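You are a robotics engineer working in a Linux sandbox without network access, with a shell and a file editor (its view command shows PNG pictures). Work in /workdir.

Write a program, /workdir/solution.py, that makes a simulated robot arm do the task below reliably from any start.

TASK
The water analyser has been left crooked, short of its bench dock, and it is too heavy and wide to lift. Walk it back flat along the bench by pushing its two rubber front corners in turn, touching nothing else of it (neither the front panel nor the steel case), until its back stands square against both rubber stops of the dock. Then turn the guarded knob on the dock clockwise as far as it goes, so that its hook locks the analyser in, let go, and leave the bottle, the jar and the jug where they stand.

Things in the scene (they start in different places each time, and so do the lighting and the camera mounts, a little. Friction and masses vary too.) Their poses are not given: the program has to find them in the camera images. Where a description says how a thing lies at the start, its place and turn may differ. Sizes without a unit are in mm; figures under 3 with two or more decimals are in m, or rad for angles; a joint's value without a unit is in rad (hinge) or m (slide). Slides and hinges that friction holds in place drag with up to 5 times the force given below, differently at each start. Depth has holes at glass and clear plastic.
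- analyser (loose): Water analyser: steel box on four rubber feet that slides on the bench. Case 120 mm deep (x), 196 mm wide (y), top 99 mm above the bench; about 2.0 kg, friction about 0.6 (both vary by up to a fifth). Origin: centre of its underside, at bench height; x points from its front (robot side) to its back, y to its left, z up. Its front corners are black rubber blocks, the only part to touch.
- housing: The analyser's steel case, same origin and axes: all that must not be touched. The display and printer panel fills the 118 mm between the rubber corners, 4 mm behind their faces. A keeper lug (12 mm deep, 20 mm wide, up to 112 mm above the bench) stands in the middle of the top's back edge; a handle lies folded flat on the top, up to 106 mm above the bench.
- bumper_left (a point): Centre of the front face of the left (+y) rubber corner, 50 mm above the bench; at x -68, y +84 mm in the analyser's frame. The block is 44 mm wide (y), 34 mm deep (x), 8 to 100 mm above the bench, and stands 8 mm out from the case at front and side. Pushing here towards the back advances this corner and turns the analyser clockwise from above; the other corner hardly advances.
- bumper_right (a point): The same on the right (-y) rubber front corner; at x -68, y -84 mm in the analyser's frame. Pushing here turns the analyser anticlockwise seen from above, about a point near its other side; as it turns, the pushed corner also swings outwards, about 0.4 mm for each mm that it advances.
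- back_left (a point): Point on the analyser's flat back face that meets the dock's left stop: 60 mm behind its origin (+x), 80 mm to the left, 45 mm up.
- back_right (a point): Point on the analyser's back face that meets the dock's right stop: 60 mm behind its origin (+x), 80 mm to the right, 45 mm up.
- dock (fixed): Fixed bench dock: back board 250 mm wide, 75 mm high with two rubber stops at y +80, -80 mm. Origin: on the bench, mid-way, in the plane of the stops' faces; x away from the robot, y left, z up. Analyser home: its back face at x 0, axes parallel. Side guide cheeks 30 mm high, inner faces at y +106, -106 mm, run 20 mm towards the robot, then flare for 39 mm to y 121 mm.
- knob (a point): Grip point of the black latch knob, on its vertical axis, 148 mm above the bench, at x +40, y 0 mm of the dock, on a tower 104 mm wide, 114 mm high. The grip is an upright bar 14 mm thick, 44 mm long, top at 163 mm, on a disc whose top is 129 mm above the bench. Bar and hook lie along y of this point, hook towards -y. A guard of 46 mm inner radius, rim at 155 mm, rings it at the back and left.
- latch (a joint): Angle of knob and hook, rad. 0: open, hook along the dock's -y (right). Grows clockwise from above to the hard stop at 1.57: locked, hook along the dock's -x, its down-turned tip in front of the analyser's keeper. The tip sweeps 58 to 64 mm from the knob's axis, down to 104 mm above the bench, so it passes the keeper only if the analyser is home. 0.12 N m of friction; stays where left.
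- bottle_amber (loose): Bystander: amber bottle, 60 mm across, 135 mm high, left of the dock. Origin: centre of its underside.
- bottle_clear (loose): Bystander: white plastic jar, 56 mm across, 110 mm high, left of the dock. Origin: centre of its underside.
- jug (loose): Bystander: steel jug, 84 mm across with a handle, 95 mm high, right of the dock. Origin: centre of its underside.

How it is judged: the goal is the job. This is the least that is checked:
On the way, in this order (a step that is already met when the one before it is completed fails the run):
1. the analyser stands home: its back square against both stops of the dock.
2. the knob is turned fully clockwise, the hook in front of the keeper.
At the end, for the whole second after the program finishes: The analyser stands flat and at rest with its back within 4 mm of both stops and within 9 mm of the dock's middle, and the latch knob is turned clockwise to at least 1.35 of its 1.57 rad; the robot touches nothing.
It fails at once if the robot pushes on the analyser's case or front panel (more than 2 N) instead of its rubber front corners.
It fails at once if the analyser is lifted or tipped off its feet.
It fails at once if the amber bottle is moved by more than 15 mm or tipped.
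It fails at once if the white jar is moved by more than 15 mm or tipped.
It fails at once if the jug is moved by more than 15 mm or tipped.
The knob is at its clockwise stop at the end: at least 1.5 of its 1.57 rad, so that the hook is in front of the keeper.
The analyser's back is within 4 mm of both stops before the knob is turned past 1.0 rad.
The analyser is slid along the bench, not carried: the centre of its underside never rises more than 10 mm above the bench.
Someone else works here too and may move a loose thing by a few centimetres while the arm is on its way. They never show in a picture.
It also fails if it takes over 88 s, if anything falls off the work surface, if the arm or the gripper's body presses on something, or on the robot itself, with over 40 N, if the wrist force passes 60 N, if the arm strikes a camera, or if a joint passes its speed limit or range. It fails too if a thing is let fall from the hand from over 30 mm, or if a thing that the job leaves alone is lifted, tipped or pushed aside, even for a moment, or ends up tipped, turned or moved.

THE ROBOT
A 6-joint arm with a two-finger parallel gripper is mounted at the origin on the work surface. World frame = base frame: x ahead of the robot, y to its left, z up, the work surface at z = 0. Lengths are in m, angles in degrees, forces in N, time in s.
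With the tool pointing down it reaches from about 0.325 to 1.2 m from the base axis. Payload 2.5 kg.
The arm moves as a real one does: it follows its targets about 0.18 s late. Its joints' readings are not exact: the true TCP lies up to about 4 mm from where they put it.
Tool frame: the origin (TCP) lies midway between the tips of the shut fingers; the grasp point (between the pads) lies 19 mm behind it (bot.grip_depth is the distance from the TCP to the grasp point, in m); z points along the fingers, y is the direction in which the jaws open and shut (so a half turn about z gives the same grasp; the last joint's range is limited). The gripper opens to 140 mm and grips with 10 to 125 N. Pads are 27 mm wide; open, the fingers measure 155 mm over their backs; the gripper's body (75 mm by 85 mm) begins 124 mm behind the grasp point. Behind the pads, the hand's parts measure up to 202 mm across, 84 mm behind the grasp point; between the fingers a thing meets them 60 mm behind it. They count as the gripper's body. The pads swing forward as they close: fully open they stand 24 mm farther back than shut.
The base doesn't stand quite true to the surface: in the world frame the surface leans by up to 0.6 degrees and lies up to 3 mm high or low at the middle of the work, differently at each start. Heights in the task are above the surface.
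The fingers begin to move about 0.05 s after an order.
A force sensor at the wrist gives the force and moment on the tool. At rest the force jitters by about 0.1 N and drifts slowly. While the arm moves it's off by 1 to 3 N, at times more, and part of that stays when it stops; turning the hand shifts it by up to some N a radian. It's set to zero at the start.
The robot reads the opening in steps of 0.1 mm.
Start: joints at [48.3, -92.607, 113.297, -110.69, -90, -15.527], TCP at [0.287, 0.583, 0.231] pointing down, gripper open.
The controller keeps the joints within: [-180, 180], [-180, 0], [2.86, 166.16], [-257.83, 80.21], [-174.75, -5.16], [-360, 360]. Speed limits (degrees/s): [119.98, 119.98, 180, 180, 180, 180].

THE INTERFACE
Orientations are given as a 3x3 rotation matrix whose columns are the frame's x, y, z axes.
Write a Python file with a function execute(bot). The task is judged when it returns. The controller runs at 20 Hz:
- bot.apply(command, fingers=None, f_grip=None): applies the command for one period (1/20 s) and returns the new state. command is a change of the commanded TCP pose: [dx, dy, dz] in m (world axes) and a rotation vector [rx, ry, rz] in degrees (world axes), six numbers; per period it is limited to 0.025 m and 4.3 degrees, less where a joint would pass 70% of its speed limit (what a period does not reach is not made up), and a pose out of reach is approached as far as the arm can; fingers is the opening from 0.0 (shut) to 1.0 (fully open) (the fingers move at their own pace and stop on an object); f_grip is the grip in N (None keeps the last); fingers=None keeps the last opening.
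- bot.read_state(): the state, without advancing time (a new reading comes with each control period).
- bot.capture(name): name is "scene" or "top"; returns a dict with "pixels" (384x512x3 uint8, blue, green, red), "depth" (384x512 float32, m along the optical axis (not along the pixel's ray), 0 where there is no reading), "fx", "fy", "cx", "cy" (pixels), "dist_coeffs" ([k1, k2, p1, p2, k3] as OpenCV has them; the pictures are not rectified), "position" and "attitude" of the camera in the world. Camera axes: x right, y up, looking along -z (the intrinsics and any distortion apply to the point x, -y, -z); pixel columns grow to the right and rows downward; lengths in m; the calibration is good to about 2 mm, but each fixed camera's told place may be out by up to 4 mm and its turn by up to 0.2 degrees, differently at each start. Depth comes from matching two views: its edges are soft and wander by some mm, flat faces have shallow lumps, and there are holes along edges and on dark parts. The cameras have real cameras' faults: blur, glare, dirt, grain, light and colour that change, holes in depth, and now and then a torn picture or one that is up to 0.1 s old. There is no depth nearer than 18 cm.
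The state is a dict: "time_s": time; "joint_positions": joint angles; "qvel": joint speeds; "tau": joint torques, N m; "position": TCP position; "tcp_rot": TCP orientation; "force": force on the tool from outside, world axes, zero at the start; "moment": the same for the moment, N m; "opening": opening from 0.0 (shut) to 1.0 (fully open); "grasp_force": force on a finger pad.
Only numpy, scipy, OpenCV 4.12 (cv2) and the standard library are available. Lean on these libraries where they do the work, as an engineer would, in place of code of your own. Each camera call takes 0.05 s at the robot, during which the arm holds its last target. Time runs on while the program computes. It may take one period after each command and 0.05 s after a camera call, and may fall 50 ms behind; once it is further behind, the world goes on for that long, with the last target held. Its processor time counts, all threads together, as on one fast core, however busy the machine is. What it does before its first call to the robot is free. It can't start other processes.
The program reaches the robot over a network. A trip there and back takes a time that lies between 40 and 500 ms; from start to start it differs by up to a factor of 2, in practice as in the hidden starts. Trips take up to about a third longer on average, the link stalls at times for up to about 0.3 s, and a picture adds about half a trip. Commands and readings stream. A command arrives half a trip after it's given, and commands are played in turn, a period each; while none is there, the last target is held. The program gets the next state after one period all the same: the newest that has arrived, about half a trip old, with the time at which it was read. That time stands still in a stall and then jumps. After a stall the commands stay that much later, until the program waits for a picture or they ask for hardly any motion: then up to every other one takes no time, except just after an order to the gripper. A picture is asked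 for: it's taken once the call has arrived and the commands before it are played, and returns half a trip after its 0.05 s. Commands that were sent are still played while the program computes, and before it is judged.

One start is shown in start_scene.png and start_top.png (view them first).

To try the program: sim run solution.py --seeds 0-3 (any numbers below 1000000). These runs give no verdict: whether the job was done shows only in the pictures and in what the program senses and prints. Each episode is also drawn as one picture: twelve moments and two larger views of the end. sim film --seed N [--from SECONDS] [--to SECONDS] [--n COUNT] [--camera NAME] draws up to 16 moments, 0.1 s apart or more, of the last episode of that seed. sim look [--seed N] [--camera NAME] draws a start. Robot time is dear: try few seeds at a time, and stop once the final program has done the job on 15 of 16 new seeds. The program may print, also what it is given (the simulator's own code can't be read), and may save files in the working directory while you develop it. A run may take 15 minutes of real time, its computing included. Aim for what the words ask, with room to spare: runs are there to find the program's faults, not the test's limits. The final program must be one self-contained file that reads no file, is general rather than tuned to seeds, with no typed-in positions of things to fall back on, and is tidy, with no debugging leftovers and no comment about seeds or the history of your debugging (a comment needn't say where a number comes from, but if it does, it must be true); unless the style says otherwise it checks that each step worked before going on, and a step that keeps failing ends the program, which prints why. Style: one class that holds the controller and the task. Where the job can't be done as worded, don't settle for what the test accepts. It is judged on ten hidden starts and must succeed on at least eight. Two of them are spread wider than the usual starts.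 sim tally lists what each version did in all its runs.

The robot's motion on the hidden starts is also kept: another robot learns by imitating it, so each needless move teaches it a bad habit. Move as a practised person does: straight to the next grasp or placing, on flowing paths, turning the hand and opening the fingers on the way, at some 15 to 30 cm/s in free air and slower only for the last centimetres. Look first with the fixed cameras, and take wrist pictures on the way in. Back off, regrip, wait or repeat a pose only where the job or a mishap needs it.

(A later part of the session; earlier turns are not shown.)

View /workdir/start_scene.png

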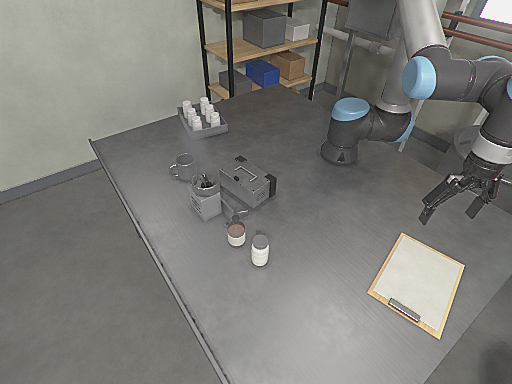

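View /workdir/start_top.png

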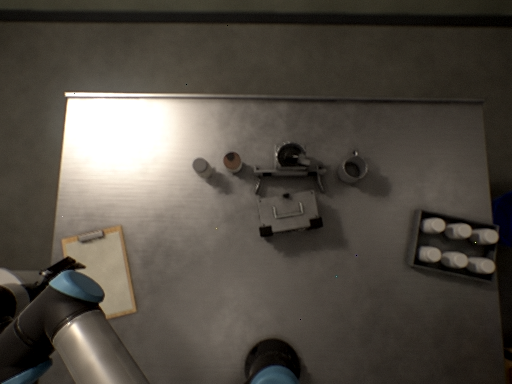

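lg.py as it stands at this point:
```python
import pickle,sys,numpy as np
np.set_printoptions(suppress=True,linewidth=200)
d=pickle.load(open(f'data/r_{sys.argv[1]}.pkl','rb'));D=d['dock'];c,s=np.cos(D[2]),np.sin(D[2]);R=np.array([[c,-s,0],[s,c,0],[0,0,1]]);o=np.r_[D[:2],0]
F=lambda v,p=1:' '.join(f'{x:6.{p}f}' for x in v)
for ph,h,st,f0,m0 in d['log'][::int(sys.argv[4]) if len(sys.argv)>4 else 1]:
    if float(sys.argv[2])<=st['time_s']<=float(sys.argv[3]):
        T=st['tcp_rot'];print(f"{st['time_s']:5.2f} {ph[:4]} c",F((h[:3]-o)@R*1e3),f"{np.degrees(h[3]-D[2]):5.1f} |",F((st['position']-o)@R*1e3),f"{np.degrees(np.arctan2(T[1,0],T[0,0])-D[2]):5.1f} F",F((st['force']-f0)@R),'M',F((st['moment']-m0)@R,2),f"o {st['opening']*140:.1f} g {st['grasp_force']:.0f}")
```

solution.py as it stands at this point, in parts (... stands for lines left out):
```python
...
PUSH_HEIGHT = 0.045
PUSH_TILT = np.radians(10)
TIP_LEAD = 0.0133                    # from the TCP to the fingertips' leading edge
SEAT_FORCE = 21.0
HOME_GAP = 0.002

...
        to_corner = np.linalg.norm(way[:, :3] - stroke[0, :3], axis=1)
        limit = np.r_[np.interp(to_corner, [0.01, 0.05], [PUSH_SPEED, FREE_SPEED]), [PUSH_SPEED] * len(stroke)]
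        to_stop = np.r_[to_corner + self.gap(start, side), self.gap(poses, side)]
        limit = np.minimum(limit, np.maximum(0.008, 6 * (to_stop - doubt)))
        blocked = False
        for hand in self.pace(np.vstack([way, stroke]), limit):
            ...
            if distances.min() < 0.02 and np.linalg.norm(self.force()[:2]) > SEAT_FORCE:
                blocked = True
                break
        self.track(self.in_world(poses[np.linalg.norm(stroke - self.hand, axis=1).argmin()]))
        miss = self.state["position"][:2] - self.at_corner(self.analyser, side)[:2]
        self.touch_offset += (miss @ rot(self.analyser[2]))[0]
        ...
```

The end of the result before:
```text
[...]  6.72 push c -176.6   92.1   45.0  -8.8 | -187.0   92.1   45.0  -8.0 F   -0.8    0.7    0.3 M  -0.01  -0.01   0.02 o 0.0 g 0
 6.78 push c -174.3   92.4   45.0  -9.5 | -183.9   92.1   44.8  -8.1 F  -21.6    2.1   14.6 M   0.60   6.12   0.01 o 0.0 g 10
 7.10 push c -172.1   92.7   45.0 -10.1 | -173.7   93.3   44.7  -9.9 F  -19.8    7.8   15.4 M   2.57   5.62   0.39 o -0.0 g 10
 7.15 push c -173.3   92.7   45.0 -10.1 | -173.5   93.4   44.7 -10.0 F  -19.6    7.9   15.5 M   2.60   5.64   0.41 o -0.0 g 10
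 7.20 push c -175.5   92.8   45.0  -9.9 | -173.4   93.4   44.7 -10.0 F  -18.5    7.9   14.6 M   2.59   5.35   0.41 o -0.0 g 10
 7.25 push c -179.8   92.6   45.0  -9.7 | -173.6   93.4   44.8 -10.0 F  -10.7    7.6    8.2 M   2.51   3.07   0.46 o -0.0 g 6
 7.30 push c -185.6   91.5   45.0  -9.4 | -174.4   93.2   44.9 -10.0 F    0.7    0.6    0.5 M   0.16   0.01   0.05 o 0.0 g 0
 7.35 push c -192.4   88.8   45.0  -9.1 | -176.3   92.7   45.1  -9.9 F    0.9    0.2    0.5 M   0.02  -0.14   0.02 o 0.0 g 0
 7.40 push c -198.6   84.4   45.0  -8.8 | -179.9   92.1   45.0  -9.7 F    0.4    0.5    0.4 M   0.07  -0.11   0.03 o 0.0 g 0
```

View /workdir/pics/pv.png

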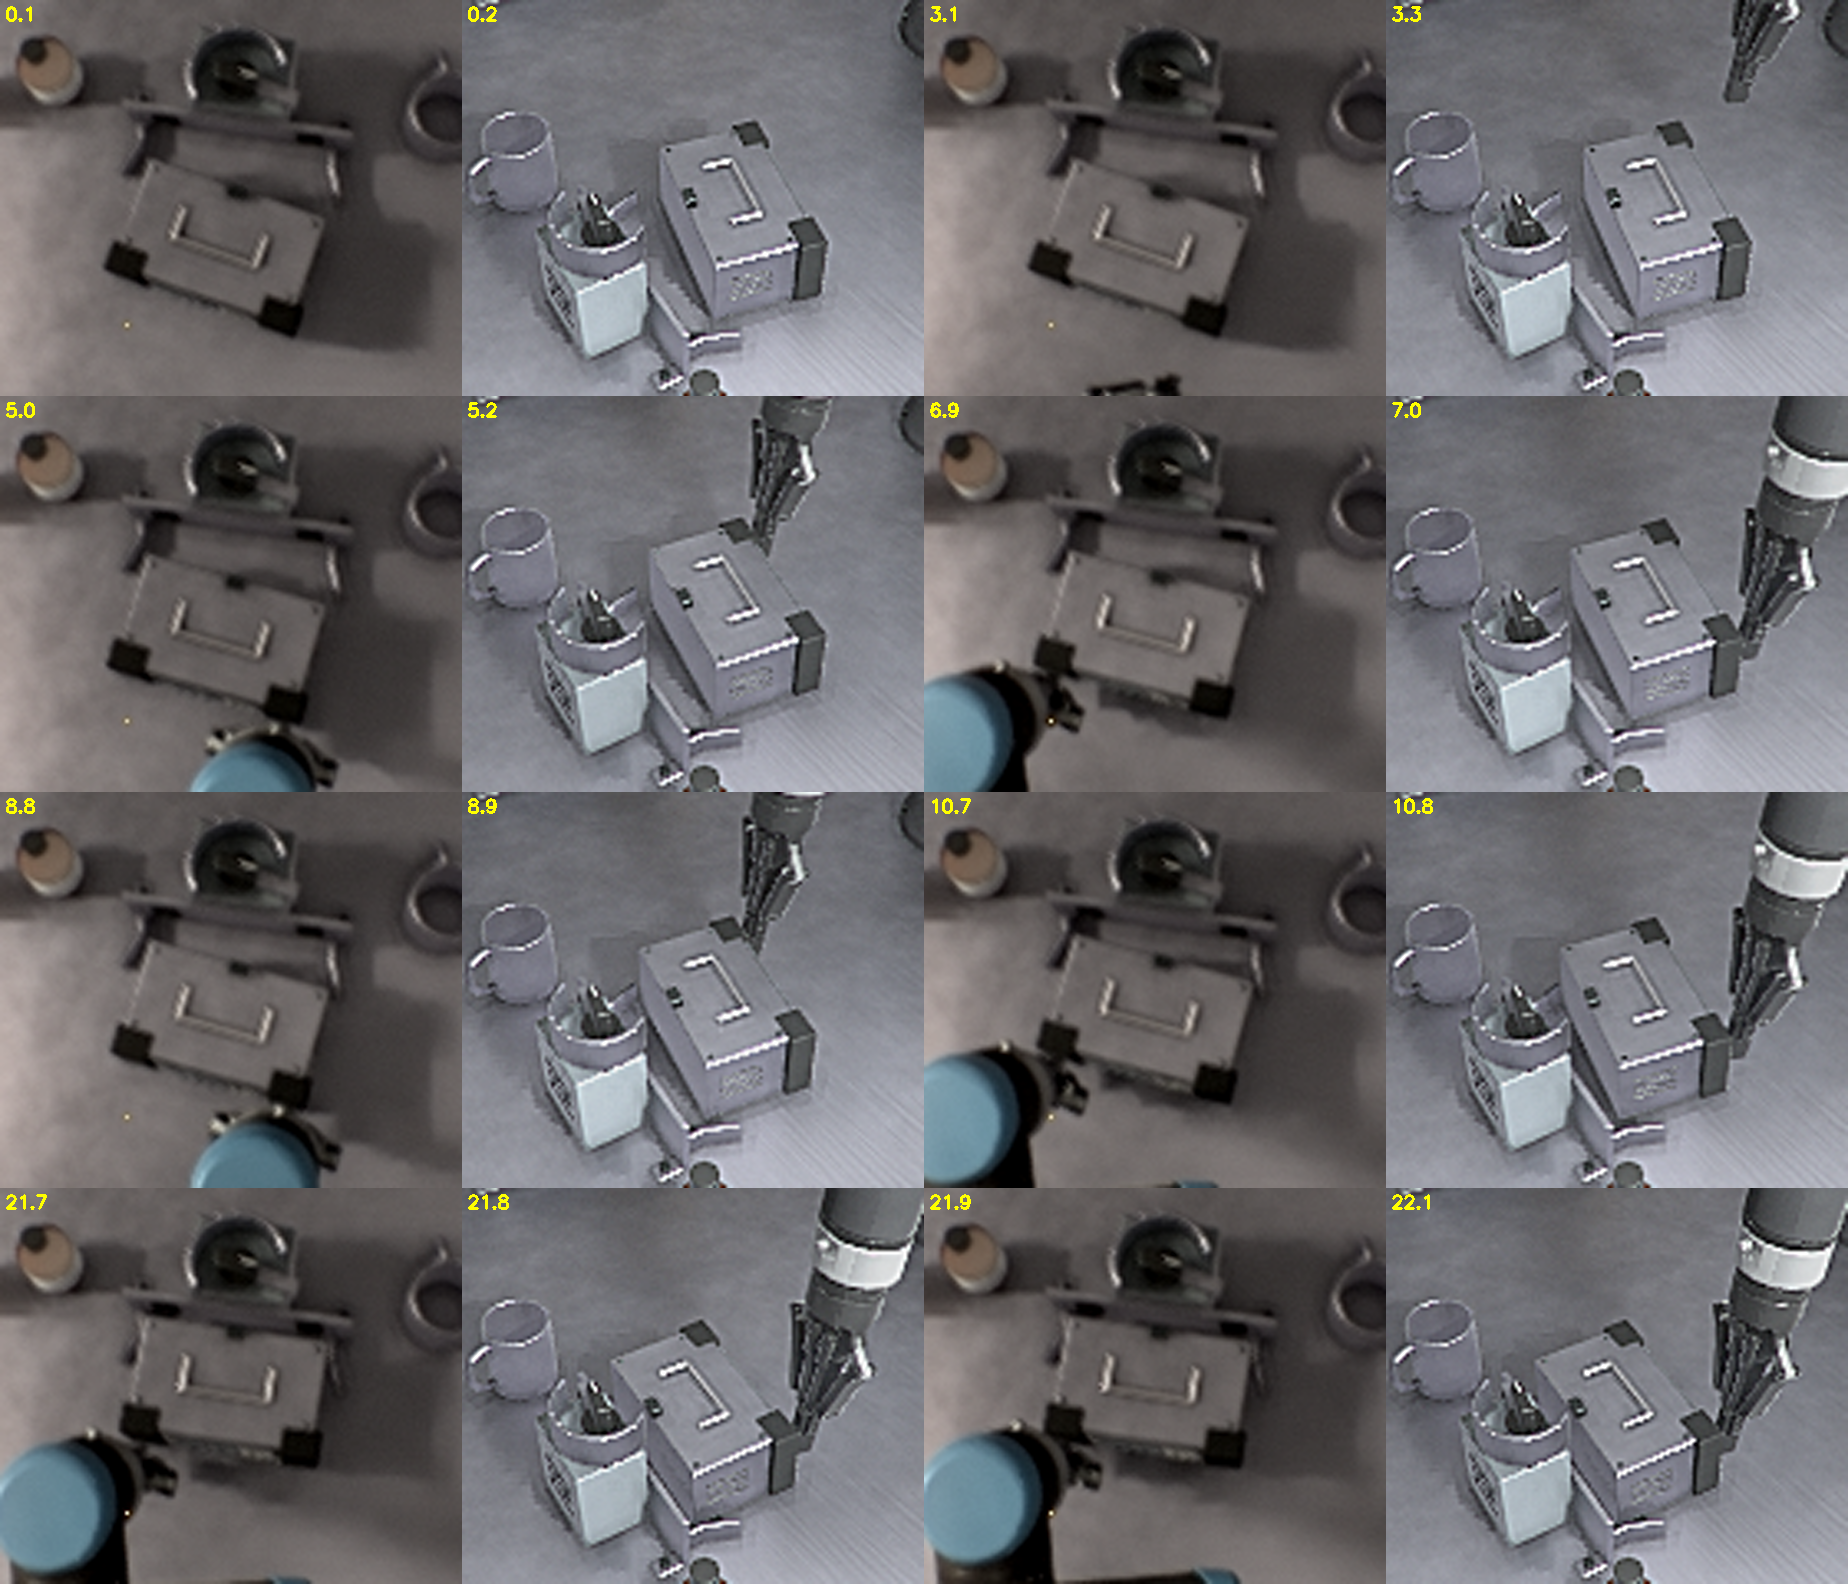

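```bash
cd /workdir; python3 - <<'E'
s=open('solution.py').read()
a=s.index("        limit = np.minimum(limit, np.maximum(0.008");b=s.index("        self.track(self.in_world(poses[np")
s=s[:a]+'''        limit = np.minimum(limit, np.maximum(0.004, 5 * (to_stop - doubt)))
        blocked, rise = False, 0.0
        for hand in self.pace(np.vstack([way, stroke]), limit):
            self.command(hand + [0, 0, rise, 0, 0])
            force = self.force()
            ahead = -(force[:2] @ rot(hand[3]))[0]
            if ahead > 4:
                rise = np.clip(rise + 0.0001 * (force[2] - 3) * PERIOD, 0, 0.002)
            if ahead - 0.7 * max(force[2], 0) > SEAT_FORCE:
                blocked = True
                self.command(np.r_[self.state["position"][:2], self.hand[2:]])
                break
        for _ in range(4):
            self.command(self.hand)
'''+s[b:]
s=s.replace("SEAT_FORCE = 21.0","SEAT_FORCE = 18.0")
open('solution.py','w').write(s)
E
cat solution.py tail.py > dev.py; sim run dev.py --seeds 4;python3 lg.py 0.41320 4.5 40 2
```

```text
seed 4: ran (29.56 s, 0.3 s of it while the program computed)
  peaks (forces smoothed over 0.04 s; joint_speed as a share of its limit): {'wrist_N': 41.81, 'joint_speed': 0.33}
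  printed:
     0.24 survey dock [666.8 111.   -7.1] rel [-125.8   -2.6  -11.6] shift [-0.4  0.   0. ] [0.56, 0.52, 0.26] latch 0.00 cpu 0.18
     0.24 plan [-1.     0.043  0.082] cpu 0.05
     3.24 track rel [-125.8   -2.4  -11.5] err [0.  0.3 0.1] gaps [51.1, 82.9] [0.36] cpu 0.03
     3.24 approach None
     3.24 plan [-1.     0.038  0.082] cpu 0.05
     7.67 track rel [-87.4  -1.1  11.1] err [-3.3 -0.3 -1.6] gaps [44.0, 13.1] [0.34] cpu 0.03
     7.67 push False touch 4.6 F [-12.2  -1.5   3.6]
     7.67 plan [1.    0.055 0.045] cpu 0.01
    13.54 track rel [-62.8  -0.5  -2.8] err [-1.4  0.5  0.9] gaps [-1.0, 6.7] [0.36] cpu 0.04
    13.54 push True touch 3.6 F [-4.2  0.7 -4. ]
    13.54 plan [-1.    -0.212  0.008] cpu 0.01
    19.11 track rel [-59.2  -1.5   0. ] err [-2.2  0.5 -1.3] gaps [-0.8, -0.8] [0.34] cpu 0.04
    19.11 push True touch 3.9 F [-4.4  1.1 -4. ]
    27.96 lock None
    tag 0.41320
seed 4 drawn, picture: /workdir/pics/film_10_4.png
1 run
 4.57 push c -210.6  -78.1   45.0  -7.4 | -225.5  -70.2   45.4 -11.3 F   -0.5    0.9    0.1 M   0.04   0.01   0.01 o 0.0 g 0
 4.67 push c -206.6  -80.3   45.0  -6.1 | -220.9  -72.1   45.1 -10.5 F   -0.0    0.4    0.2 M   0.03   0.01  -0.00 o 0.0 g 0
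 4.77 push c -202.6  -82.4   45.0  -4.8 | -217.6  -74.0   44.6  -9.4 F  -24.4    5.1   24.0 M   1.71   6.77   0.13 o -0.0 g 12
 4.87 push c -198.6  -84.5   45.1  -3.5 | -213.8  -76.4   44.6  -8.1 F  -23.9    4.0   23.5 M   0.86   6.76  -0.01 o 0.0 g 12
 4.97 push c -194.5  -86.5   45.3  -2.2 | -209.9  -78.7   44.6  -6.9 F  -24.7    2.3   21.9 M   0.56   6.72  -0.05 o 0.0 g 12
 5.07 push c -190.3  -88.3   45.5  -0.9 | -205.9  -81.0   44.5  -5.6 F  -23.9    2.1   20.5 M   0.33   6.60  -0.06 o 0.0 g 12
 5.17 push c -186.1  -90.1   45.7   0.4 | -201.9  -83.1   44.6  -4.3 F  -21.3    1.1   17.5 M   0.15   6.14  -0.06 o 0.0 g 11
 5.27 push c -181.9  -91.8   45.9   1.7 | -197.9  -85.1   44.6  -3.0 F  -18.3   -0.1   13.6 M  -0.04   5.49  -0.06 o 0.0 g 9
 5.37 push c -177.6  -93.4   46.0   2.9 | -193.9  -87.0   44.7  -1.7 F  -16.7   -0.2    8.8 M  -0.18   4.81  -0.05 o 0.0 g 8
 5.47 push c -173.4  -94.8   46.0   4.2 | -189.8  -88.9   44.8  -0.4 F  -13.5   -1.0    4.4 M  -0.27   4.16  -0.05 o 0.0 g 6
 5.57 push c -169.0  -96.2   46.1   5.5 | -185.6  -90.6   44.9   0.9 F  -10.5   -0.4    1.4 M  -0.34   3.59  -0.05 o 0.0 g 5
 5.67 push c -164.7  -97.5   46.1   6.8 | -181.4  -92.2   45.0   2.2 F   -8.5   -1.3   -1.4 M  -0.38   3.10  -0.04 o 0.0 g 4
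 5.77 push c -160.3  -98.7   46.0   8.1 | -177.2  -93.8   45.0   3.5 F   -7.3   -1.5   -3.4 M  -0.46   2.75  -0.05 o 0.0 g 3
 5.87 push c -156.2  -99.7   46.0   9.3 | -172.9  -95.3   45.0   4.8 F   -6.8   -2.4   -4.8 M  -0.77   2.61  -0.09 o 0.0 g 3
 5.97 push c -153.1 -100.4   45.9  10.2 | -168.6  -96.6   45.0   6.1 F   -5.8   -2.5   -5.9 M  -0.83   2.46  -0.10 o 0.0 g 3
 6.07 push c -150.8 -100.9   45.8  10.9 | -164.2  -97.9   45.0   7.3 F   -5.6   -2.3   -5.8 M  -0.88   2.40  -0.09 o 0.0 g 3
 6.17 push c -149.2 -101.3   45.7  11.4 | -160.0  -99.0   45.0   8.6 F   -6.2   -2.4   -5.6 M  -0.95   2.45  -0.10 o 0.0 g 3
 6.27 push c -147.9 -101.5   45.6  11.7 | -156.4  -99.9   45.0   9.6 F   -6.4   -2.9   -4.9 M  -1.01   2.46  -0.10 o 0.0 g 3
 6.37 push c -147.1 -101.7   45.6  12.0 | -153.7 -100.5   44.9  10.4 F   -7.0   -2.9   -4.2 M  -1.09   2.58  -0.10 o 0.0 g 3
 6.47 push c -146.4 -101.8   45.5  12.2 | -151.6 -101.0   44.8  11.0 F   -7.8   -2.9   -3.3 M  -1.00   2.81  -0.06 o 0.0 g 4
 6.57 push c -145.9 -101.9   45.4  12.3 | -150.1 -101.3   44.8  11.5 F   -8.5   -2.2   -1.4 M  -0.95   3.00  -0.04 o 0.0 g 4
 6.67 push c -145.5 -102.0   45.4  12.4 | -148.9 -101.5   44.7  11.8 F   -9.1   -2.8   -0.5 M  -0.96   3.16  -0.03 o 0.0 g 5
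 6.77 push c -145.2 -102.0   45.3  12.5 | -148.1 -101.7   44.6  12.0 F   -9.7   -2.7    0.4 M  -0.98   3.32  -0.02 o 0.0 g 5
 6.87 push c -145.0 -102.1   45.3  12.6 | -147.4 -101.8   44.6  12.2 F  -10.3   -2.8    1.4 M  -1.01   3.47  -0.02 o 0.0 g 5
 6.96 push c -144.8 -102.1   45.3  12.6 | -147.0 -101.9   44.6  12.3 F  -10.7   -3.0    2.3 M  -1.01   3.57  -0.02 o 0.0 g 5
 7.07 push c -144.7 -102.1   45.3  12.7 | -146.6 -102.0   44.5  12.5 F  -11.4   -3.1    2.9 M  -1.04   3.68  -0.02 o 0.0 g 6
 7.17 push c -144.5 -102.1   45.3  12.7 | -146.3 -102.0   44.5  12.5 F  -11.5   -3.1    3.2 M  -1.06   3.74  -0.01 o 0.0 g 6
 7.27 push c -144.5 -102.1   45.3  12.7 | -146.1 -102.1   44.5  12.6 F  -11.8   -3.0    3.7 M  -1.06   3.79  -0.01 o 0.0 g 6
 7.72 push c -144.5 -102.1   45.3  12.7 | -145.7 -102.1   44.5  12.7 F  -12.0   -3.0    3.6 M  -1.08   3.83  -0.02 o 0.0 g 6
 7.83 push c -148.0 -102.5   45.3  12.6 | -145.8 -102.2   44.5  12.7 F   -9.7   -2.7    2.2 M  -0.95   3.24  -0.02 o 0.0 g 5
 7.92 push c -158.3 -101.6   45.2  12.1 | -146.8 -102.3   44.9  12.6 F    0.5    0.2    0.5 M  -0.15  -0.12   0.00 o 0.0 g 0
 8.03 push c -171.4  -94.8   45.1  11.7 | -152.5 -101.9   45.2  12.4 F    0.4   -0.6    0.7 M  -0.23  -0.10  -0.01 o 0.0 g 0
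 8.12 push c -183.1  -79.9   45.0  11.3 | -162.8  -98.2   45.3  12.0 F    0.2   -1.7    0.1 M  -0.30  -0.02  -0.02 o 0.0 g 0
 8.22 push c -192.7  -56.1   45.0  11.2 | -174.2  -88.4   45.2  11.6 F    0.2   -1.7    0.7 M  -0.32   0.03  -0.02 o 0.0 g 0
 8.32 push c -199.7  -29.0   45.0  11.1 | -184.5  -70.9   45.1  11.3 F   -0.5   -0.6    0.2 M  -0.28   0.07  -0.02 o 0.0 g 0
 8.43 push c -205.6   -1.7   45.0  11.1 | -193.0  -47.6   45.0  11.2 F   -2.2   -0.9    0.1 M  -0.20   0.06   0.01 o 0.0 g 0
 8.53 push c -209.9   24.4   45.0  11.1 | -199.9  -21.7   45.0  11.2 F   -2.4   -1.4   -0.3 M  -0.18   0.05   0.00 o 0.0 g 0
 8.62 push c -210.3   44.3   45.0  11.1 | -205.4    4.4   45.1  11.1 F   -1.2   -0.8   -0.1 M  -0.09   0.07   0.02 o 0.0 g 0
 8.72 push c -205.8   56.8   45.0  11.1 | -208.3   27.4   45.1  11.2 F   -0.8    1.0    0.4 M  -0.03   0.10   0.04 o 0.0 g 0
 8.82 push c -196.6   63.9   45.0  11.1 | -207.3   44.8   45.1  11.2 F   -1.0    1.0    0.3 M  -0.03   0.13   0.03 o 0.0 g 0
 8.93 push c -189.1   66.4   45.0  11.1 | -201.9   56.2   45.1  11.2 F   -0.7    1.1    0.6 M  -0.05   0.06   0.03 o 0.0 g 0
 9.03 push c -183.2   67.7   45.0  11.1 | -194.6   62.6   45.1  11.2 F   -0.3    0.3    0.3 M  -0.08  -0.01   0.01 o 0.0 g 0
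 9.12 push c -178.0   69.3   45.0  10.7 | -188.0   65.8   45.1  11.2 F   -0.4   -0.5    1.1 M  -0.12   0.00   0.01 o 0.0 g 0
 9.22 push c -174.1   71.6   45.0   9.4 | -182.2   67.9   45.1  10.9 F    0.4   -0.8    0.6 M  -0.17  -0.01   0.00 o 0.0 g 0
 9.32 push c -170.1   73.9   45.0   8.1 | -178.3   69.7   44.6  10.1 F  -24.5   -6.4   23.4 M  -1.95   6.71  -0.09 o 0.0 g 12
 9.43 push c -166.1   76.1   45.1   6.8 | -174.4   72.1   44.5   9.0 F  -23.7   -2.7   21.1 M  -0.88   6.64   0.10 o 0.0 g 12
 9.53 push c -162.1   78.1   45.3   5.5 | -170.4   74.4   44.6   7.8 F  -21.9   -1.9   18.3 M  -0.45   6.31   0.15 o -0.0 g 11
 9.62 push c -158.0   80.1   45.5   4.2 | -166.4   76.6   44.6   6.5 F  -19.2   -0.8   14.2 M  -0.17   5.72   0.17 o -0.0 g 10
 9.72 push c -153.8   82.0   45.6   2.9 | -162.4   78.6   44.7   5.2 F  -17.0    0.0   10.0 M   0.03   5.10   0.17 o -0.0 g 8
 9.82 push c -149.7   83.7   45.7   1.6 | -158.3   80.6   44.7   3.9 F  -14.6   -0.2    6.2 M   0.13   4.54   0.15 o -0.0 g 7
 9.93 push c -146.4   85.0   45.7   0.6 | -154.2   82.4   44.8   2.6 F  -12.3    0.4    3.5 M   0.22   4.04   0.12 o -0.0 g 6
10.03 push c -144.2   85.9   45.7  -0.1 | -150.5   83.9   44.8   1.4 F  -12.2    0.2    2.5 M   0.21   3.85   0.10 o -0.0 g 6
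10.12 push c -142.5   86.5   45.7  -0.6 | -147.6   85.1   44.8   0.5 F  -11.3    0.9    1.9 M   0.24   3.72   0.11 o -0.0 g 5
10.22 push c -141.4   87.0   45.7  -1.0 | -145.4   86.0   44.8  -0.1 F  -10.8    1.3    1.5 M   0.28   3.66   0.09 o -0.0 g 5
10.32 push c -140.5   87.3   45.7  -1.2 | -143.8   86.6   44.8  -0.6 F  -10.9    0.7    0.8 M   0.29   3.63   0.09 o -0.0 g 5
10.43 push c -139.9   87.5   45.7  -1.4 | -142.7   87.0   44.8  -1.0 F  -11.1    0.8    1.0 M   0.29   3.64   0.09 o -0.0 g 5
10.53 push c -139.5   87.6   45.7  -1.5 | -141.9   87.3   44.8  -1.2 F  -11.2    0.9    1.1 M   0.32   3.67   0.08 o -0.0 g 5
10.62 push c -139.2   87.7   45.6  -1.6 | -141.3   87.5   44.7  -1.4 F  -11.3    1.0    1.5 M   0.33   3.70   0.09 o -0.0 g 5
10.72 push c -138.9   87.8   45.6  -1.7 | -140.9   87.6   44.7  -1.5 F  -11.5    0.8    1.4 M   0.34   3.72   0.09 o -0.0 g 5
10.82 push c -138.6   87.9   45.6  -1.8 | -140.5   87.8   44.7  -1.6 F  -11.5    0.8    1.7 M   0.33   3.77   0.09 o -0.0 g 5
10.93 push c -138.3   88.0   45.6  -1.9 | -140.2   87.9   44.7  -1.7 F  -11.6    1.1    1.9 M   0.33   3.79   0.09 o -0.0 g 6
11.03 push c -138.0   88.1   45.6  -2.0 | -139.9   88.0   44.7  -1.8 F  -11.6    1.1    2.3 M   0.34   3.80   0.08 o -0.0 g 6
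11.12 push c -137.8   88.2   45.6  -2.1 | -139.6   88.1   44.7  -1.9 F  -11.8    1.0    2.5 M   0.35   3.83   0.08 o -0.0 g 6
11.22 push c -137.5   88.3   45.6  -2.2 | -139.4   88.2   44.7  -2.0 F  -11.9    1.1    2.6 M   0.37   3.84   0.09 o -0.0 g 6
11.32 push c -137.2   88.4   45.6  -2.2 | -139.1   88.3   44.7  -2.1 F  -12.0    1.1    2.3 M   0.38   3.84   0.10 o -0.0 g 6
11.43 push c -136.9   88.5   45.6  -2.3 | -138.8   88.4   44.7  -2.2 F  -12.0    1.2    2.6 M   0.39   3.85   0.09 o -0.0 g 6
11.53 push c -136.6   88.6   45.6  -2.4 | -138.5   88.5   44.7  -2.2 F  -11.9    1.2    2.3 M   0.41   3.86   0.10 o -0.0 g 6
11.62 push c -136.3   88.7   45.6  -2.5 | -138.2   88.6   44.7  -2.3 F  -11.8    1.2    2.3 M   0.42   3.85   0.09 o -0.0 g 6
11.72 push c -136.0   88.8   45.6  -2.6 | -137.9   88.7   44.7  -2.4 F  -11.6    1.4    2.4 M   0.42   3.85   0.09 o -0.0 g 6
11.82 push c -135.7   88.9   45.5  -2.7 | -137.6   88.8   44.7  -2.5 F  -11.7    1.3    2.6 M   0.43   3.86   0.09 o -0.0 g 6
11.93 push c -135.4   89.0   45.5  -2.8 | -137.3   88.9   44.7  -2.6 F  -11.8    1.2    2.9 M   0.44   3.87   0.09 o -0.0 g 6
12.03 push c -135.2   89.1   45.5  -2.9 | -137.0   89.0   44.7  -2.7 F  -11.7    1.2    2.5 M   0.44   3.87   0.09 o -0.0 g 6
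12.12 push c -134.9   89.2   45.5  -2.9 | -136.8   89.1   44.6  -2.8 F  -11.7    1.4    2.4 M   0.46   3.87   0.10 o -0.0 g 6
12.22 push c -134.6   89.3   45.5  -3.0 | -136.5   89.2   44.6  -2.8 F  -11.8    1.4    2.4 M   0.48   3.87   0.10 o -0.0 g 6
12.32 push c -134.3   89.4   45.5  -3.1 | -136.2   89.3   44.6  -2.9 F  -11.7    1.6    2.8 M   0.48   3.87   0.10 o -0.0 g 6
12.43 push c -134.0   89.5   45.5  -3.2 | -136.0   89.3   44.6  -3.0 F  -14.4    1.0    4.7 M   0.31   4.61   0.06 o -0.0 g 7
12.53 push c -133.7   89.5   45.5  -3.3 | -135.8   89.4   44.5  -3.1 F  -17.5    0.2    7.7 M   0.05   5.53  -0.01 o 0.0 g 9
12.62 push c -133.4   89.6   45.6  -3.4 | -135.7   89.5   44.5  -3.2 F  -21.1   -0.4   10.9 M  -0.22   6.49  -0.09 o 0.0 g 10
12.72 push c -133.1   89.7   45.6  -3.5 | -135.6   89.5   44.4  -3.3 F  -24.4   -1.1   13.9 M  -0.50   7.44  -0.14 o 0.0 g 12
12.82 push c -132.8   89.8   45.7  -3.5 | -135.5   89.6   44.4  -3.4 F  -27.4   -2.0   16.3 M  -0.76   8.33  -0.20 o 0.0 g 14
12.93 push c -132.5   89.9   45.9  -3.6 | -135.4   89.7   44.4  -3.4 F  -30.4   -2.7   18.3 M  -1.00   9.15  -0.28 o 0.0 g 15
13.03 push c -132.3   90.0   46.0  -3.7 | -135.3   89.7   44.4  -3.5 F  -32.8   -3.3   19.9 M  -1.22   9.91  -0.33 o 0.0 g 16
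13.12 push c -135.3   89.7   46.1  -3.8 | -135.2   89.8   44.4  -3.6 F  -34.9   -3.8   20.8 M  -1.40  10.61  -0.39 o 0.0 g 17
13.22 push c -135.3   89.7   46.1  -3.8 | -135.7   89.7   44.6  -3.7 F  -16.1   -1.6    3.4 M  -0.56   5.29  -0.15 o 0.0 g 8
13.59 push c -135.3   89.7   46.1  -3.8 | -136.3   89.6   45.3  -3.8 F   -4.5    0.2   -3.5 M   0.03   1.79   0.00 o -0.0 g 2
13.69 push c -138.8   89.7   46.0  -3.7 | -136.3   89.6   45.3  -3.8 F   -3.4    0.2   -3.2 M   0.01   1.43   0.01 o -0.0 g 2
13.78 push c -148.9   87.6   45.7  -3.4 | -137.1   89.6   45.8  -3.7 F    0.3   -0.1    0.7 M  -0.03  -0.11   0.01 o -0.0 g 0
13.89 push c -160.8   79.4   45.4  -3.1 | -143.1   88.5   45.9  -3.6 F    0.9    0.7    0.2 M   0.03  -0.11   0.02 o -0.0 g 0
13.99 push c -170.0   63.3   45.1  -2.9 | -152.7   83.7   45.7  -3.3 F   -0.1    1.1    0.9 M   0.08   0.00   0.03 o -0.0 g 0
14.09 push c -176.0   38.6   45.0  -2.8 | -162.5   72.7   45.5  -3.0 F    0.4    2.6    0.0 M   0.13   0.06   0.04 o -0.0 g 0
14.19 push c -178.9   10.8   45.0  -2.8 | -170.3   54.0   45.4  -2.9 F   -0.6    0.9    0.8 M   0.10   0.08   0.03 o -0.0 g 0
14.28 push c -180.9  -17.1   45.0  -2.8 | -174.9   31.8   45.3  -2.8 F   -1.1   -0.3   -0.6 M   0.00   0.07   0.02 o -0.0 g 0
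14.39 push c -181.2  -43.6   45.0  -2.8 | -178.2    3.0   45.3  -2.8 F    0.2   -0.3    0.6 M  -0.02   0.05   0.01 o -0.0 g 0
14.49 push c -178.7  -63.3   45.0  -2.8 | -179.8  -23.7   45.2  -2.8 F   -0.9   -2.2    1.9 M  -0.13   0.08  -0.01 o 0.0 g 0
14.59 push c -172.4  -75.0   45.0  -2.8 | -179.1  -46.7   45.2  -2.8 F   -1.2   -1.5    1.3 M  -0.19   0.06  -0.02 o 0.0 g 0
14.69 push c -162.3  -80.6   45.0  -2.8 | -175.6  -63.6   45.0  -2.8 F   -1.6   -0.9    0.1 M  -0.19   0.11  -0.02 o 0.0 g 0
14.79 push c -154.5  -82.0   45.0  -2.8 | -168.6  -73.9   45.0  -2.8 F   -0.5   -1.4    0.3 M  -0.17   0.05  -0.00 o 0.0 g 0
14.89 push c -148.9  -82.4   45.0  -2.8 | -160.5  -79.1   45.1  -2.8 F    0.2   -0.5   -0.7 M  -0.13  -0.01  -0.00 o -0.0 g 0
14.99 push c -145.4  -82.6   45.0  -2.8 | -153.7  -81.3   45.1  -2.8 F   -0.6   -0.2    0.4 M  -0.07  -0.01   0.00 o -0.0 g 0
15.09 push c -143.6  -83.2   45.0  -2.4 | -148.7  -82.2   45.1  -2.8 F   -0.4   -0.6   -0.1 M  -0.06  -0.02   0.00 o -0.0 g 0
15.19 push c -142.6  -83.9   45.0  -2.1 | -145.5  -82.8   45.1  -2.6 F   -0.0   -0.1    0.2 M  -0.04  -0.01   0.00 o -0.0 g 0
15.29 push c -141.8  -84.3   45.0  -1.8 | -144.1  -83.3   44.8  -2.3 F  -11.0    2.6    9.0 M   0.90   3.10   0.19 o -0.0 g 5
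15.39 push c -141.3  -84.7   45.0  -1.6 | -143.4  -83.6   44.6  -2.0 F  -22.6    4.3   21.9 M   1.50   6.23   0.31 o -0.0 g 11
15.49 push c -140.9  -84.9   45.2  -1.5 | -142.7  -84.0   44.6  -1.8 F  -22.0    4.2   20.5 M   1.35   6.04   0.28 o -0.0 g 11
15.59 push c -140.6  -85.1   45.4  -1.4 | -142.2  -84.3   44.7  -1.6 F  -20.2    3.8   17.8 M   1.30   5.65   0.28 o -0.0 g 10
15.69 push c -140.3  -85.2   45.5  -1.3 | -141.8  -84.5   44.8  -1.5 F  -18.3    3.6   14.7 M   1.27   5.14   0.28 o -0.0 g 9
15.79 push c -140.1  -85.4   45.7  -1.2 | -141.6  -84.7   44.8  -1.3 F  -16.1    3.5   11.5 M   1.22   4.63   0.27 o -0.0 g 8
15.89 push c -139.8  -85.6   45.8  -1.1 | -141.3  -84.9   44.9  -1.3 F  -14.1    3.1    8.8 M   1.16   4.23   0.26 o -0.0 g 7
15.99 push c -139.5  -85.7   45.8  -1.0 | -141.1  -85.1   45.0  -1.2 F  -13.0    3.2    6.5 M   1.12   3.93   0.24 o -0.0 g 6
16.09 push c -139.3  -85.9   45.9  -0.9 | -140.9  -85.2   45.0  -1.1 F  -12.1    3.0    5.1 M   1.07   3.73   0.25 o -0.0 g 6
16.19 push c -139.0  -86.0   45.9  -0.8 | -140.6  -85.4   45.0  -1.0 F  -11.8    2.9    4.3 M   1.03   3.59   0.23 o -0.0 g 6
16.29 push c -138.8  -86.2   45.9  -0.7 | -140.4  -85.5   45.1  -0.9 F  -11.6    2.5    3.6 M   0.99   3.52   0.22 o -0.0 g 5
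16.39 push c -138.5  -86.3   45.9  -0.7 | -140.1  -85.7   45.1  -0.8 F  -11.1    2.6    3.4 M   0.94   3.47   0.22 o -0.0 g 5
16.49 push c -138.3  -86.5   45.9  -0.6 | -139.9  -85.8   45.1  -0.7 F  -11.0    2.4    3.5 M   0.93   3.44   0.22 o -0.0 g 5
16.59 push c -138.0  -86.6   45.9  -0.5 | -139.6  -86.0   45.1  -0.6 F  -10.6    2.4    3.0 M   0.92   3.42   0.21 o -0.0 g 5
16.69 push c -137.7  -86.8   45.9  -0.4 | -139.4  -86.2   45.1  -0.5 F  -10.6    2.5    3.2 M   0.88   3.43   0.21 o -0.0 g 5
16.79 push c -137.5  -86.9   45.9  -0.3 | -139.1  -86.3   45.1  -0.5 F  -10.8    2.5    3.0 M   0.86   3.44   0.20 o -0.0 g 5
16.89 push c -137.2  -87.1   45.9  -0.2 | -138.9  -86.5   45.1  -0.4 F  -10.9    2.3    3.0 M   0.83   3.45   0.21 o -0.0 g 5
16.99 push c -137.0  -87.2   45.9  -0.1 | -138.6  -86.6   45.1  -0.3 F  -11.0    2.3    3.0 M   0.82   3.46   0.20 o -0.0 g 5
17.09 push c -136.7  -87.4   45.9  -0.0 | -138.3  -86.8   45.1  -0.2 F  -10.9    2.4    3.0 M   0.80   3.46   0.20 o -0.0 g 5
17.19 push c -136.4  -87.5   45.9   0.1 | -138.1  -86.9   45.1  -0.1 F  -10.8    2.2    3.0 M   0.78   3.46   0.20 o -0.0 g 5
17.29 push c -136.2  -87.7   45.9   0.1 | -137.8  -87.1   45.1  -0.0 F  -10.9    2.1    3.1 M   0.76   3.45   0.19 o -0.0 g 5
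17.39 push c -135.9  -87.8   45.9   0.2 | -137.6  -87.2   45.1   0.1 F  -10.7    2.3    3.1 M   0.76   3.46   0.20 o -0.0 g 5
17.49 push c -135.6  -87.9   45.9   0.3 | -137.3  -87.4   45.1   0.2 F  -10.5    2.3    2.9 M   0.75   3.45   0.19 o -0.0 g 5
17.59 push c -135.4  -88.1   45.9   0.4 | -137.0  -87.5   45.1   0.3 F  -10.6    2.3    2.9 M   0.73   3.46   0.19 o -0.0 g 5
17.69 push c -135.1  -88.2   45.9   0.5 | -136.8  -87.7   45.1   0.3 F  -10.4    2.3    2.8 M   0.71   3.45   0.19 o -0.0 g 5
17.79 push c -134.9  -88.4   45.9   0.6 | -136.5  -87.8   45.1   0.4 F  -10.6    2.3    2.9 M   0.70   3.46   0.17 o -0.0 g 5
17.89 push c -134.6  -88.5   45.9   0.7 | -136.3  -87.9   45.0   0.5 F  -13.2    3.0    4.9 M   0.95   4.16   0.24 o -0.0 g 6
17.99 push c -134.3  -88.7   45.9   0.8 | -136.2  -88.0   45.0   0.6 F  -16.6    3.8    8.2 M   1.25   5.14   0.31 o -0.0 g 8
18.08 push c -134.1  -88.8   46.0   0.9 | -136.1  -88.1   44.9   0.7 F  -19.7    4.2   11.3 M   1.50   6.03   0.37 o -0.0 g 10
18.19 push c -133.8  -89.0   46.0   0.9 | -136.0  -88.1   44.8   0.8 F  -23.6    5.1   14.7 M   1.82   7.10   0.45 o -0.0 g 12
18.29 push c -133.5  -89.1   46.1   1.0 | -135.9  -88.2   44.8   0.9 F  -26.5    5.7   16.8 M   2.05   7.91   0.51 o -0.0 g 13
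18.39 push c -133.3  -89.2   46.3   1.1 | -135.8  -88.3   44.8   1.0 F  -29.4    6.5   19.2 M   2.37   8.83   0.58 o -0.0 g 15
18.49 push c -133.0  -89.4   46.4   1.2 | -135.7  -88.3   44.8   1.1 F  -32.0    7.4   20.7 M   2.65   9.56   0.66 o -0.0 g 16
18.59 push c -132.8  -89.5   46.6   1.3 | -135.7  -88.4   44.8   1.2 F  -33.9    8.1   21.3 M   2.90  10.17   0.71 o -0.0 g 17
18.69 push c -135.7  -88.4   46.7   1.3 | -135.6  -88.5   44.9   1.3 F  -35.8    8.9   22.0 M   3.19  10.76   0.78 o -0.0 g 18
18.79 push c -135.7  -88.4   46.7   1.3 | -136.1  -88.2   45.1   1.3 F  -15.7    5.6    2.7 M   1.98   5.12   0.48 o -0.0 g 8
19.16 lock c -135.7  -88.4   46.7   1.3 | -136.7  -88.2   45.9   1.3 F   -4.5    0.6   -3.6 M   0.19   1.80   0.07 o -0.0 g 2
19.26 lock c -139.1  -88.3   46.7   1.2 | -136.7  -88.2   46.0   1.3 F   -5.3    1.3   -0.6 M   0.55   1.85   0.15 o 7.8 g 3
19.36 lock c -149.1  -88.0   48.5   0.8 | -137.8  -88.3   46.5   1.3 F    0.3   -0.2    0.9 M  -0.09  -0.11   0.00 o 32.8 g 0
19.46 lock c -158.7  -87.8   55.9   0.5 | -143.4  -88.2   47.7   1.0 F   -0.4    0.3   -0.4 M  -0.07  -0.04   0.00 o 44.0 g 0
19.56 lock c -164.6  -87.6   70.3   0.7 | -152.1  -88.0   51.8   0.7 F   -0.3   -0.3   -0.4 M  -0.07   0.08   0.01 o 44.0 g 0
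19.66 lock c -166.6  -87.5   92.4   1.9 | -159.5  -87.7   61.4   0.7 F   -0.9   -0.4   -0.6 M  -0.07   0.13   0.02 o 44.0 g 0
19.76 lock c -166.4  -87.5  118.4   4.7 | -163.9  -87.6   77.9   1.3 F   -1.6   -0.1   -1.9 M  -0.06   0.11   0.02 o 44.0 g 0
19.86 lock c -163.7  -86.3  138.9   8.7 | -165.2  -87.5  100.0   3.1 F   -0.7   -0.7    0.1 M  -0.08   0.07   0.00 o 44.0 g 0
19.96 lock c -156.6  -83.4  155.0  13.8 | -164.1  -87.0  122.3   6.2 F   -0.6   -1.0    0.8 M  -0.13   0.09   0.01 o 44.0 g 0
20.06 lock c -143.9  -78.1  168.3  20.3 | -159.9  -85.1  141.3  10.4 F   -0.1   -0.7    1.5 M  -0.17   0.12   0.00 o 44.0 g 0
20.16 lock c -128.0  -71.5  177.5  26.9 | -151.3  -81.3  157.0  15.9 F   -0.4   -0.7    2.0 M  -0.22   0.09   0.00 o 44.0 g 0
20.26 lock c -110.6  -64.2  184.1  33.4 | -138.4  -76.0  169.4  22.1 F   -0.6   -0.1    0.8 M  -0.24   0.01   0.01 o 44.0 g 0
20.36 lock c  -92.4  -56.7  189.0  39.8 | -122.8  -69.6  178.5  28.5 F   -0.7   -1.3    1.8 M  -0.26  -0.06   0.00 o 44.0 g 0
20.46 lock c  -73.9  -49.0  192.9  46.2 | -105.7  -62.6  185.1  35.0 F   -1.2   -0.9    1.7 M  -0.27  -0.12   0.00 o 44.0 g 0
20.56 lock c  -55.0  -41.1  195.8  52.5 |  -87.6  -55.1  190.0  41.4 F   -0.5   -1.3    0.1 M  -0.26  -0.18   0.02 o 44.0 g 0
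20.66 lock c  -36.0  -33.2  197.8  58.7 |  -69.1  -47.4  193.8  47.7 F   -1.3   -0.3    1.5 M  -0.26  -0.23   0.03 o 44.0 g 0
20.76 lock c  -16.8  -25.2  198.9  64.9 |  -50.3  -39.6  196.5  53.9 F   -0.3   -1.9   -0.1 M  -0.24  -0.28   0.01 o 44.0 g 0
20.86 lock c    2.5  -17.2  198.8  71.0 |  -31.2  -31.7  198.3  60.2 F   -0.5   -1.1   -0.2 M  -0.22  -0.32   0.01 o 44.0 g 0
20.96 lock c   20.2   -9.8  196.5  76.7 |  -12.0  -23.7  199.0  66.4 F   -0.3   -0.6    0.4 M  -0.20  -0.36   0.01 o 44.0 g 0
21.06 lock c   32.8   -4.6  191.2  80.7 |    6.6  -16.0  198.1  72.3 F    0.1   -0.8    0.6 M  -0.13  -0.45   0.02 o 44.0 g 0
21.16 lock c   39.7   -1.7  182.4  82.9 |   22.1   -9.5  194.7  77.2 F    0.2   -0.7    1.2 M  -0.07  -0.51   0.02 o 44.0 g 0
21.26 lock c   43.0   -0.4  169.2  83.9 |   32.9   -4.8  188.2  80.6 F   -0.3    0.2    1.2 M  -0.05  -0.50   0.02 o 44.0 g 0
21.36 lock c   43.7   -0.1  159.3  84.2 |   39.3   -2.1  178.1  82.6 F   -0.0    0.0    0.8 M  -0.05  -0.48   0.02 o 44.0 g 0
21.46 lock c   43.8   -0.0  151.4  84.2 |   42.1   -0.8  167.2  83.6 F    0.7   -0.5    0.3 M  -0.07  -0.44   0.01 o 44.0 g 0
21.56 lock c   43.9   -0.0  143.6  84.2 |   43.3   -0.3  157.9  84.0 F   -0.7   -0.6    0.9 M  -0.09  -0.42   0.01 o 44.0 g 0
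21.66 lock c   43.9   -0.0  140.0  84.2 |   43.7   -0.1  149.7  84.2 F    0.1   -0.4    0.4 M  -0.09  -0.41   0.02 o 44.0 g 0
21.76 lock c   43.9   -0.0  140.0  84.2 |   43.7   -0.0  143.8  84.2 F   -0.5   -1.1   -0.0 M  -0.10  -0.40   0.01 o 44.0 g 0
21.86 lock c   43.9   -0.0  140.0  84.2 |   43.7   -0.0  141.1  84.2 F   -0.5   -0.6    0.1 M  -0.10  -0.39   0.02 o 44.0 g 0
21.95 lock c   43.9   -0.0  140.0  84.2 |   43.8   -0.0  140.4  84.2 F    0.2   -0.4    0.7 M   0.00  -0.01  -0.01 o 44.0 g 0
22.06 lock c   43.9   -0.0  140.0  84.2 |   43.9   -0.0  140.1  84.2 F    0.6   -0.1    0.5 M   0.00  -0.02   0.00 o 23.7 g 0
22.16 lock c   43.9   -0.0  140.0  84.2 |   44.9   -0.2  140.5  84.2 F   13.1   -0.2   -4.4 M  -0.19  -4.09  -0.47 o 12.5 g 40
22.26 lock c   44.2   -0.0  140.0  84.2 |   44.9   -0.2  140.5  84.2 F   12.3   -0.1   -4.0 M  -0.15  -3.77  -0.47 o 12.5 g 40
22.36 lock c   44.5   -0.0  140.0  84.2 |   45.0   -0.2  140.4  84.2 F   10.0   -0.4   -2.1 M  -0.24  -2.96  -0.47 o 12.5 g 40
22.46 lock c   44.7   -0.0  140.0  84.2 |   45.1   -0.2  140.4  84.2 F    7.1   -0.6    0.0 M  -0.37  -2.01  -0.48 o 12.5 g 40
22.56 lock c   44.8   -0.0  140.0  84.2 |   45.1   -0.2  140.4  84.2 F    4.5   -1.1    1.9 M  -0.51  -1.11  -0.49 o 12.5 g 40
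22.66 lock c   44.9   -0.1  140.0  84.2 |   45.2   -0.2  140.4  84.2 F    2.5   -1.3    3.5 M  -0.60  -0.40  -0.49 o 12.5 g 40
22.76 lock c   45.0   -0.1  140.0  84.2 |   45.2   -0.2  140.4  84.2 F    1.0   -1.5    4.5 M  -0.66   0.11  -0.49 o 12.5 g 40
22.86 lock c   45.0   -0.1  140.0  84.2 |   45.3   -0.3  140.4  84.2 F    0.2   -1.6    5.2 M  -0.69   0.40  -0.50 o 12.5 g 40
22.96 lock c   45.0   -0.1  140.0  84.2 |   45.3   -0.3  140.4  84.2 F   -0.1   -1.6    5.5 M  -0.68   0.57  -0.49 o 12.5 g 41
23.06 lock c   45.0   -0.2  140.0  84.2 |   45.3   -0.3  140.4  84.2 F   -0.4   -1.3    5.6 M  -0.61   0.63  -0.50 o 12.5 g 41
23.16 lock c   45.0   -0.2  140.0  84.2 |   45.3   -0.3  140.4  84.2 F   -0.5   -1.1    5.7 M  -0.52   0.65  -0.51 o 12.5 g 41
23.26 lock c   45.0   -0.2  140.0  84.2 |   45.3   -0.3  140.4  84.2 F   -0.4   -0.9    5.7 M  -0.43   0.62  -0.50 o 12.5 g 41
23.36 lock c   45.0   -0.2  140.0  84.2 |   45.3   -0.3  140.4  84.2 F   -0.3   -0.6    5.6 M  -0.36   0.58  -0.50 o 12.5 g 41
23.46 lock c   45.0   -0.3  140.0  84.2 |   45.3   -0.3  140.4  84.2 F   -0.2   -0.5    5.5 M  -0.30   0.55  -0.51 o 12.5 g 41
23.56 lock c   45.0   -0.3  140.0  81.3 |   45.3   -0.3  140.4  84.1 F    0.0   -0.2    5.2 M  -0.27   0.51  -0.43 o 12.3 g 40
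23.66 lock c   45.0   -0.3  140.0  78.3 |   45.3   -0.3  140.4  82.7 F    1.5    1.2    3.4 M   0.46  -0.14   0.14 o 12.2 g 39
23.76 lock c   45.0   -0.3  140.0  75.4 |   45.3   -0.2  140.4  80.3 F    0.5    0.1    4.5 M   0.08   0.27   0.59 o 12.2 g 39
23.85 lock c   45.0   -0.3  140.0  72.4 |   45.3   -0.2  140.4  77.8 F    0.2    0.3    5.4 M   0.07   0.52   0.59 o 12.2 g 39
23.96 lock c   45.0   -0.3  140.0  69.5 |   45.2   -0.2  140.4  74.6 F   -1.0   -0.2    5.4 M   0.07   0.84   0.60 o 12.2 g 39
24.06 lock c   45.0   -0.3  140.0  66.5 |   45.2   -0.2  140.4  71.7 F   -1.3    0.7    6.7 M   0.10   1.11   0.60 o 12.2 g 39
24.16 lock c   45.0   -0.3  140.0  63.6 |   45.1   -0.2  140.3  68.8 F   -1.9    0.8    6.8 M   0.14   1.31   0.60 o 12.2 g 39
24.26 lock c   45.0   -0.2  140.0  60.6 |   45.1   -0.1  140.3  65.8 F   -2.8    1.1    6.6 M   0.19   1.45   0.60 o 12.2 g 39
24.36 lock c   44.9   -0.2  140.0  57.7 |   45.0   -0.1  140.3  62.9 F   -2.9    1.0    6.7 M   0.25   1.53   0.60 o 12.2 g 40
24.46 lock c   44.8   -0.2  140.0  54.7 |   45.0   -0.1  140.3  59.9 F   -2.7    1.3    6.8 M   0.36   1.53   0.61 o 12.2 g 40
24.56 lock c   44.8   -0.2  140.0  51.8 |   44.9   -0.0  140.3  57.0 F   -2.9    2.3    6.5 M   0.54   1.34   0.60 o 12.2 g 40
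24.66 lock c   44.7   -0.1  140.0  48.8 |   44.9    0.0  140.3  54.0 F   -2.9    2.7    6.7 M   0.61   1.36   0.61 o 12.2 g 40
24.76 lock c   44.7   -0.1  140.0  45.8 |   44.8    0.1  140.3  51.1 F   -1.8    2.5    6.7 M   0.69   1.29   0.61 o 12.2 g 40
24.86 lock c   44.6   -0.0  140.0  42.9 |   44.8    0.1  140.3  48.1 F   -2.7    2.3    7.0 M   0.68   1.22   0.60 o 12.2 g 40
24.96 lock c   44.6    0.0  140.0  39.9 |   44.7    0.2  140.3  45.2 F   -2.6    2.0    5.9 M   0.68   1.18   0.59 o 12.2 g 40
25.06 lock c   44.5    0.1  140.0  37.0 |   44.7    0.2  140.3  42.2 F   -1.8    2.0    5.8 M   0.69   1.10   0.60 o 12.2 g 40
25.16 lock c   44.5    0.1  140.0  34.0 |   44.7    0.3  140.3  39.3 F   -1.8    2.5    6.1 M   0.71   1.03   0.60 o 12.2 g 39
25.26 lock c   44.4    0.1  140.0  31.1 |   44.6    0.3  140.3  36.3 F   -2.1    2.9    5.6 M   0.74   0.96   0.59 o 12.2 g 39
25.36 lock c   44.4    0.2  140.0  28.1 |   44.6    0.4  140.3  33.3 F   -1.4    2.9    5.7 M   0.77   0.90   0.59 o 12.2 g 39
25.46 lock c   44.4    0.2  140.0  25.2 |   44.6    0.4  140.3  30.4 F   -1.6    2.7    5.0 M   0.77   0.83   0.60 o 12.2 g 39
25.56 lock c   44.3    0.3  140.0  22.2 |   44.5    0.5  140.3  27.4 F   -1.2    2.2    5.1 M   0.75   0.80   0.60 o 12.2 g 39
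25.66 lock c   44.3    0.3  140.0  19.3 |   44.5    0.5  140.3  24.5 F   -1.4    2.7    5.0 M   0.76   0.74   0.59 o 12.2 g 39
25.76 lock c   44.3    0.4  140.0  16.3 |   44.5    0.6  140.3  21.5 F   -1.5    2.4    5.3 M   0.75   0.70   0.59 o 12.2 g 39
25.86 lock c   44.3    0.5  140.0  13.4 |   44.5    0.6  140.3  18.6 F   -1.0    2.5    5.0 M   0.77   0.66   0.60 o 12.2 g 39
25.96 lock c   44.2    0.5  140.0  10.4 |   44.5    0.7  140.3  15.6 F   -0.4    2.5    5.3 M   0.78   0.61   0.60 o 12.2 g 39
26.06 lock c   44.2    0.6  140.0   7.5 |   44.4    0.7  140.4  12.7 F   -0.5    2.9    4.8 M   0.78   0.57   0.60 o 12.2 g 39
26.16 lock c   44.2    0.6  140.0   4.5 |   44.4    0.8  140.3   9.7 F   -0.5    3.8    5.2 M   0.79   0.54   0.60 o 12.2 g 39
26.26 lock c   44.2    0.7  140.0   1.6 |   44.4    0.8  140.3   6.8 F   -0.6    2.8    4.7 M   0.78   0.48   0.59 o 12.2 g 39
26.35 lock c   44.2    0.7  140.0  -1.4 |   44.4    0.9  140.4   4.1 F   -1.0    3.5    4.4 M   0.77   0.46   0.59 o 12.2 g 39
26.46 lock c   44.2    0.8  140.0  -2.9 |   44.4    0.9  140.4   0.9 F   -0.8    3.2    4.9 M   0.75   0.40   0.60 o 12.2 g 39
26.56 lock c   44.1    0.9  140.0  -2.9 |   44.4    1.0  140.4  -1.4 F   -0.8    1.7    5.4 M   0.30   0.63   1.51 o 12.2 g 45
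26.66 lock c   44.1    0.9  140.0  -2.9 |   44.4    1.0  140.4  -2.3 F   -0.9    1.4    5.6 M   0.08   0.65   1.80 o 12.2 g 51
26.76 lock c   44.1    0.9  140.0  -2.9 |   44.4    1.0  140.4  -2.7 F   -0.9    0.9    5.6 M  -0.06   0.58   1.90 o 12.2 g 53
26.86 lock c   44.1    1.0  140.0  -2.9 |   44.4    1.0  140.4  -2.8 F   -0.7    0.6    5.7 M  -0.16   0.55   1.93 o 12.2 g 54
26.96 lock c   44.1    1.0  140.0  -2.9 |   44.4    1.0  140.4  -2.8 F   -0.6    0.6    5.5 M  -0.22   0.47   1.95 o 12.2 g 54
27.06 lock c   44.1    1.0  140.0  -2.9 |   44.1    1.0  140.0  -2.9 F    0.0    0.7    0.5 M   0.03   0.01  -0.03 o 32.5 g 0
27.16 lock c   44.1    1.0  140.0  -2.9 |   44.1    1.0  140.0  -2.9 F    0.1    0.7    0.6 M   0.03   0.01  -0.02 o 44.0 g 0
27.26 lock c   44.1    1.0  140.0  -2.9 |   44.1    1.0  140.0  -2.9 F    0.1    0.7    0.6 M   0.03   0.00  -0.01 o 44.0 g 0
27.36 lock c   44.1    1.0  140.0  -2.9 |   44.1    1.0  140.0  -2.9 F    0.2    0.6    0.6 M   0.04   0.00  -0.01 o 44.0 g 0
27.46 lock c   44.1    1.0  140.8  -2.9 |   44.1    1.0  140.0  -2.9 F    0.2    0.6    0.6 M   0.03   0.01  -0.00 o 44.0 g 0
27.56 lock c   44.1    1.0  147.5  -2.9 |   44.0    1.0  140.4  -2.9 F    0.1    0.6    0.2 M   0.03   0.00  -0.01 o 44.0 g 0
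27.66 lock c   44.1    1.0  160.8  -2.9 |   43.9    0.9  143.8  -2.9 F   -0.3    0.0   -0.2 M   0.01  -0.00  -0.01 o 44.0 g 0
27.76 lock c   44.1    1.0  179.2  -2.9 |   43.8    0.9  152.6  -2.9 F   -0.4    0.3   -0.6 M   0.03  -0.00  -0.01 o 44.0 g 0
27.86 lock c   44.1    1.0  192.5  -2.9 |   44.0    1.0  166.8  -2.9 F    0.7    0.0    1.0 M   0.03  -0.01  -0.02 o 44.0 g 0
27.96 lock c   44.1    1.0  199.2  -2.9 |   44.3    1.0  181.7  -2.9 F    0.1    0.6    1.2 M   0.02  -0.02  -0.01 o 44.0 g 0
```

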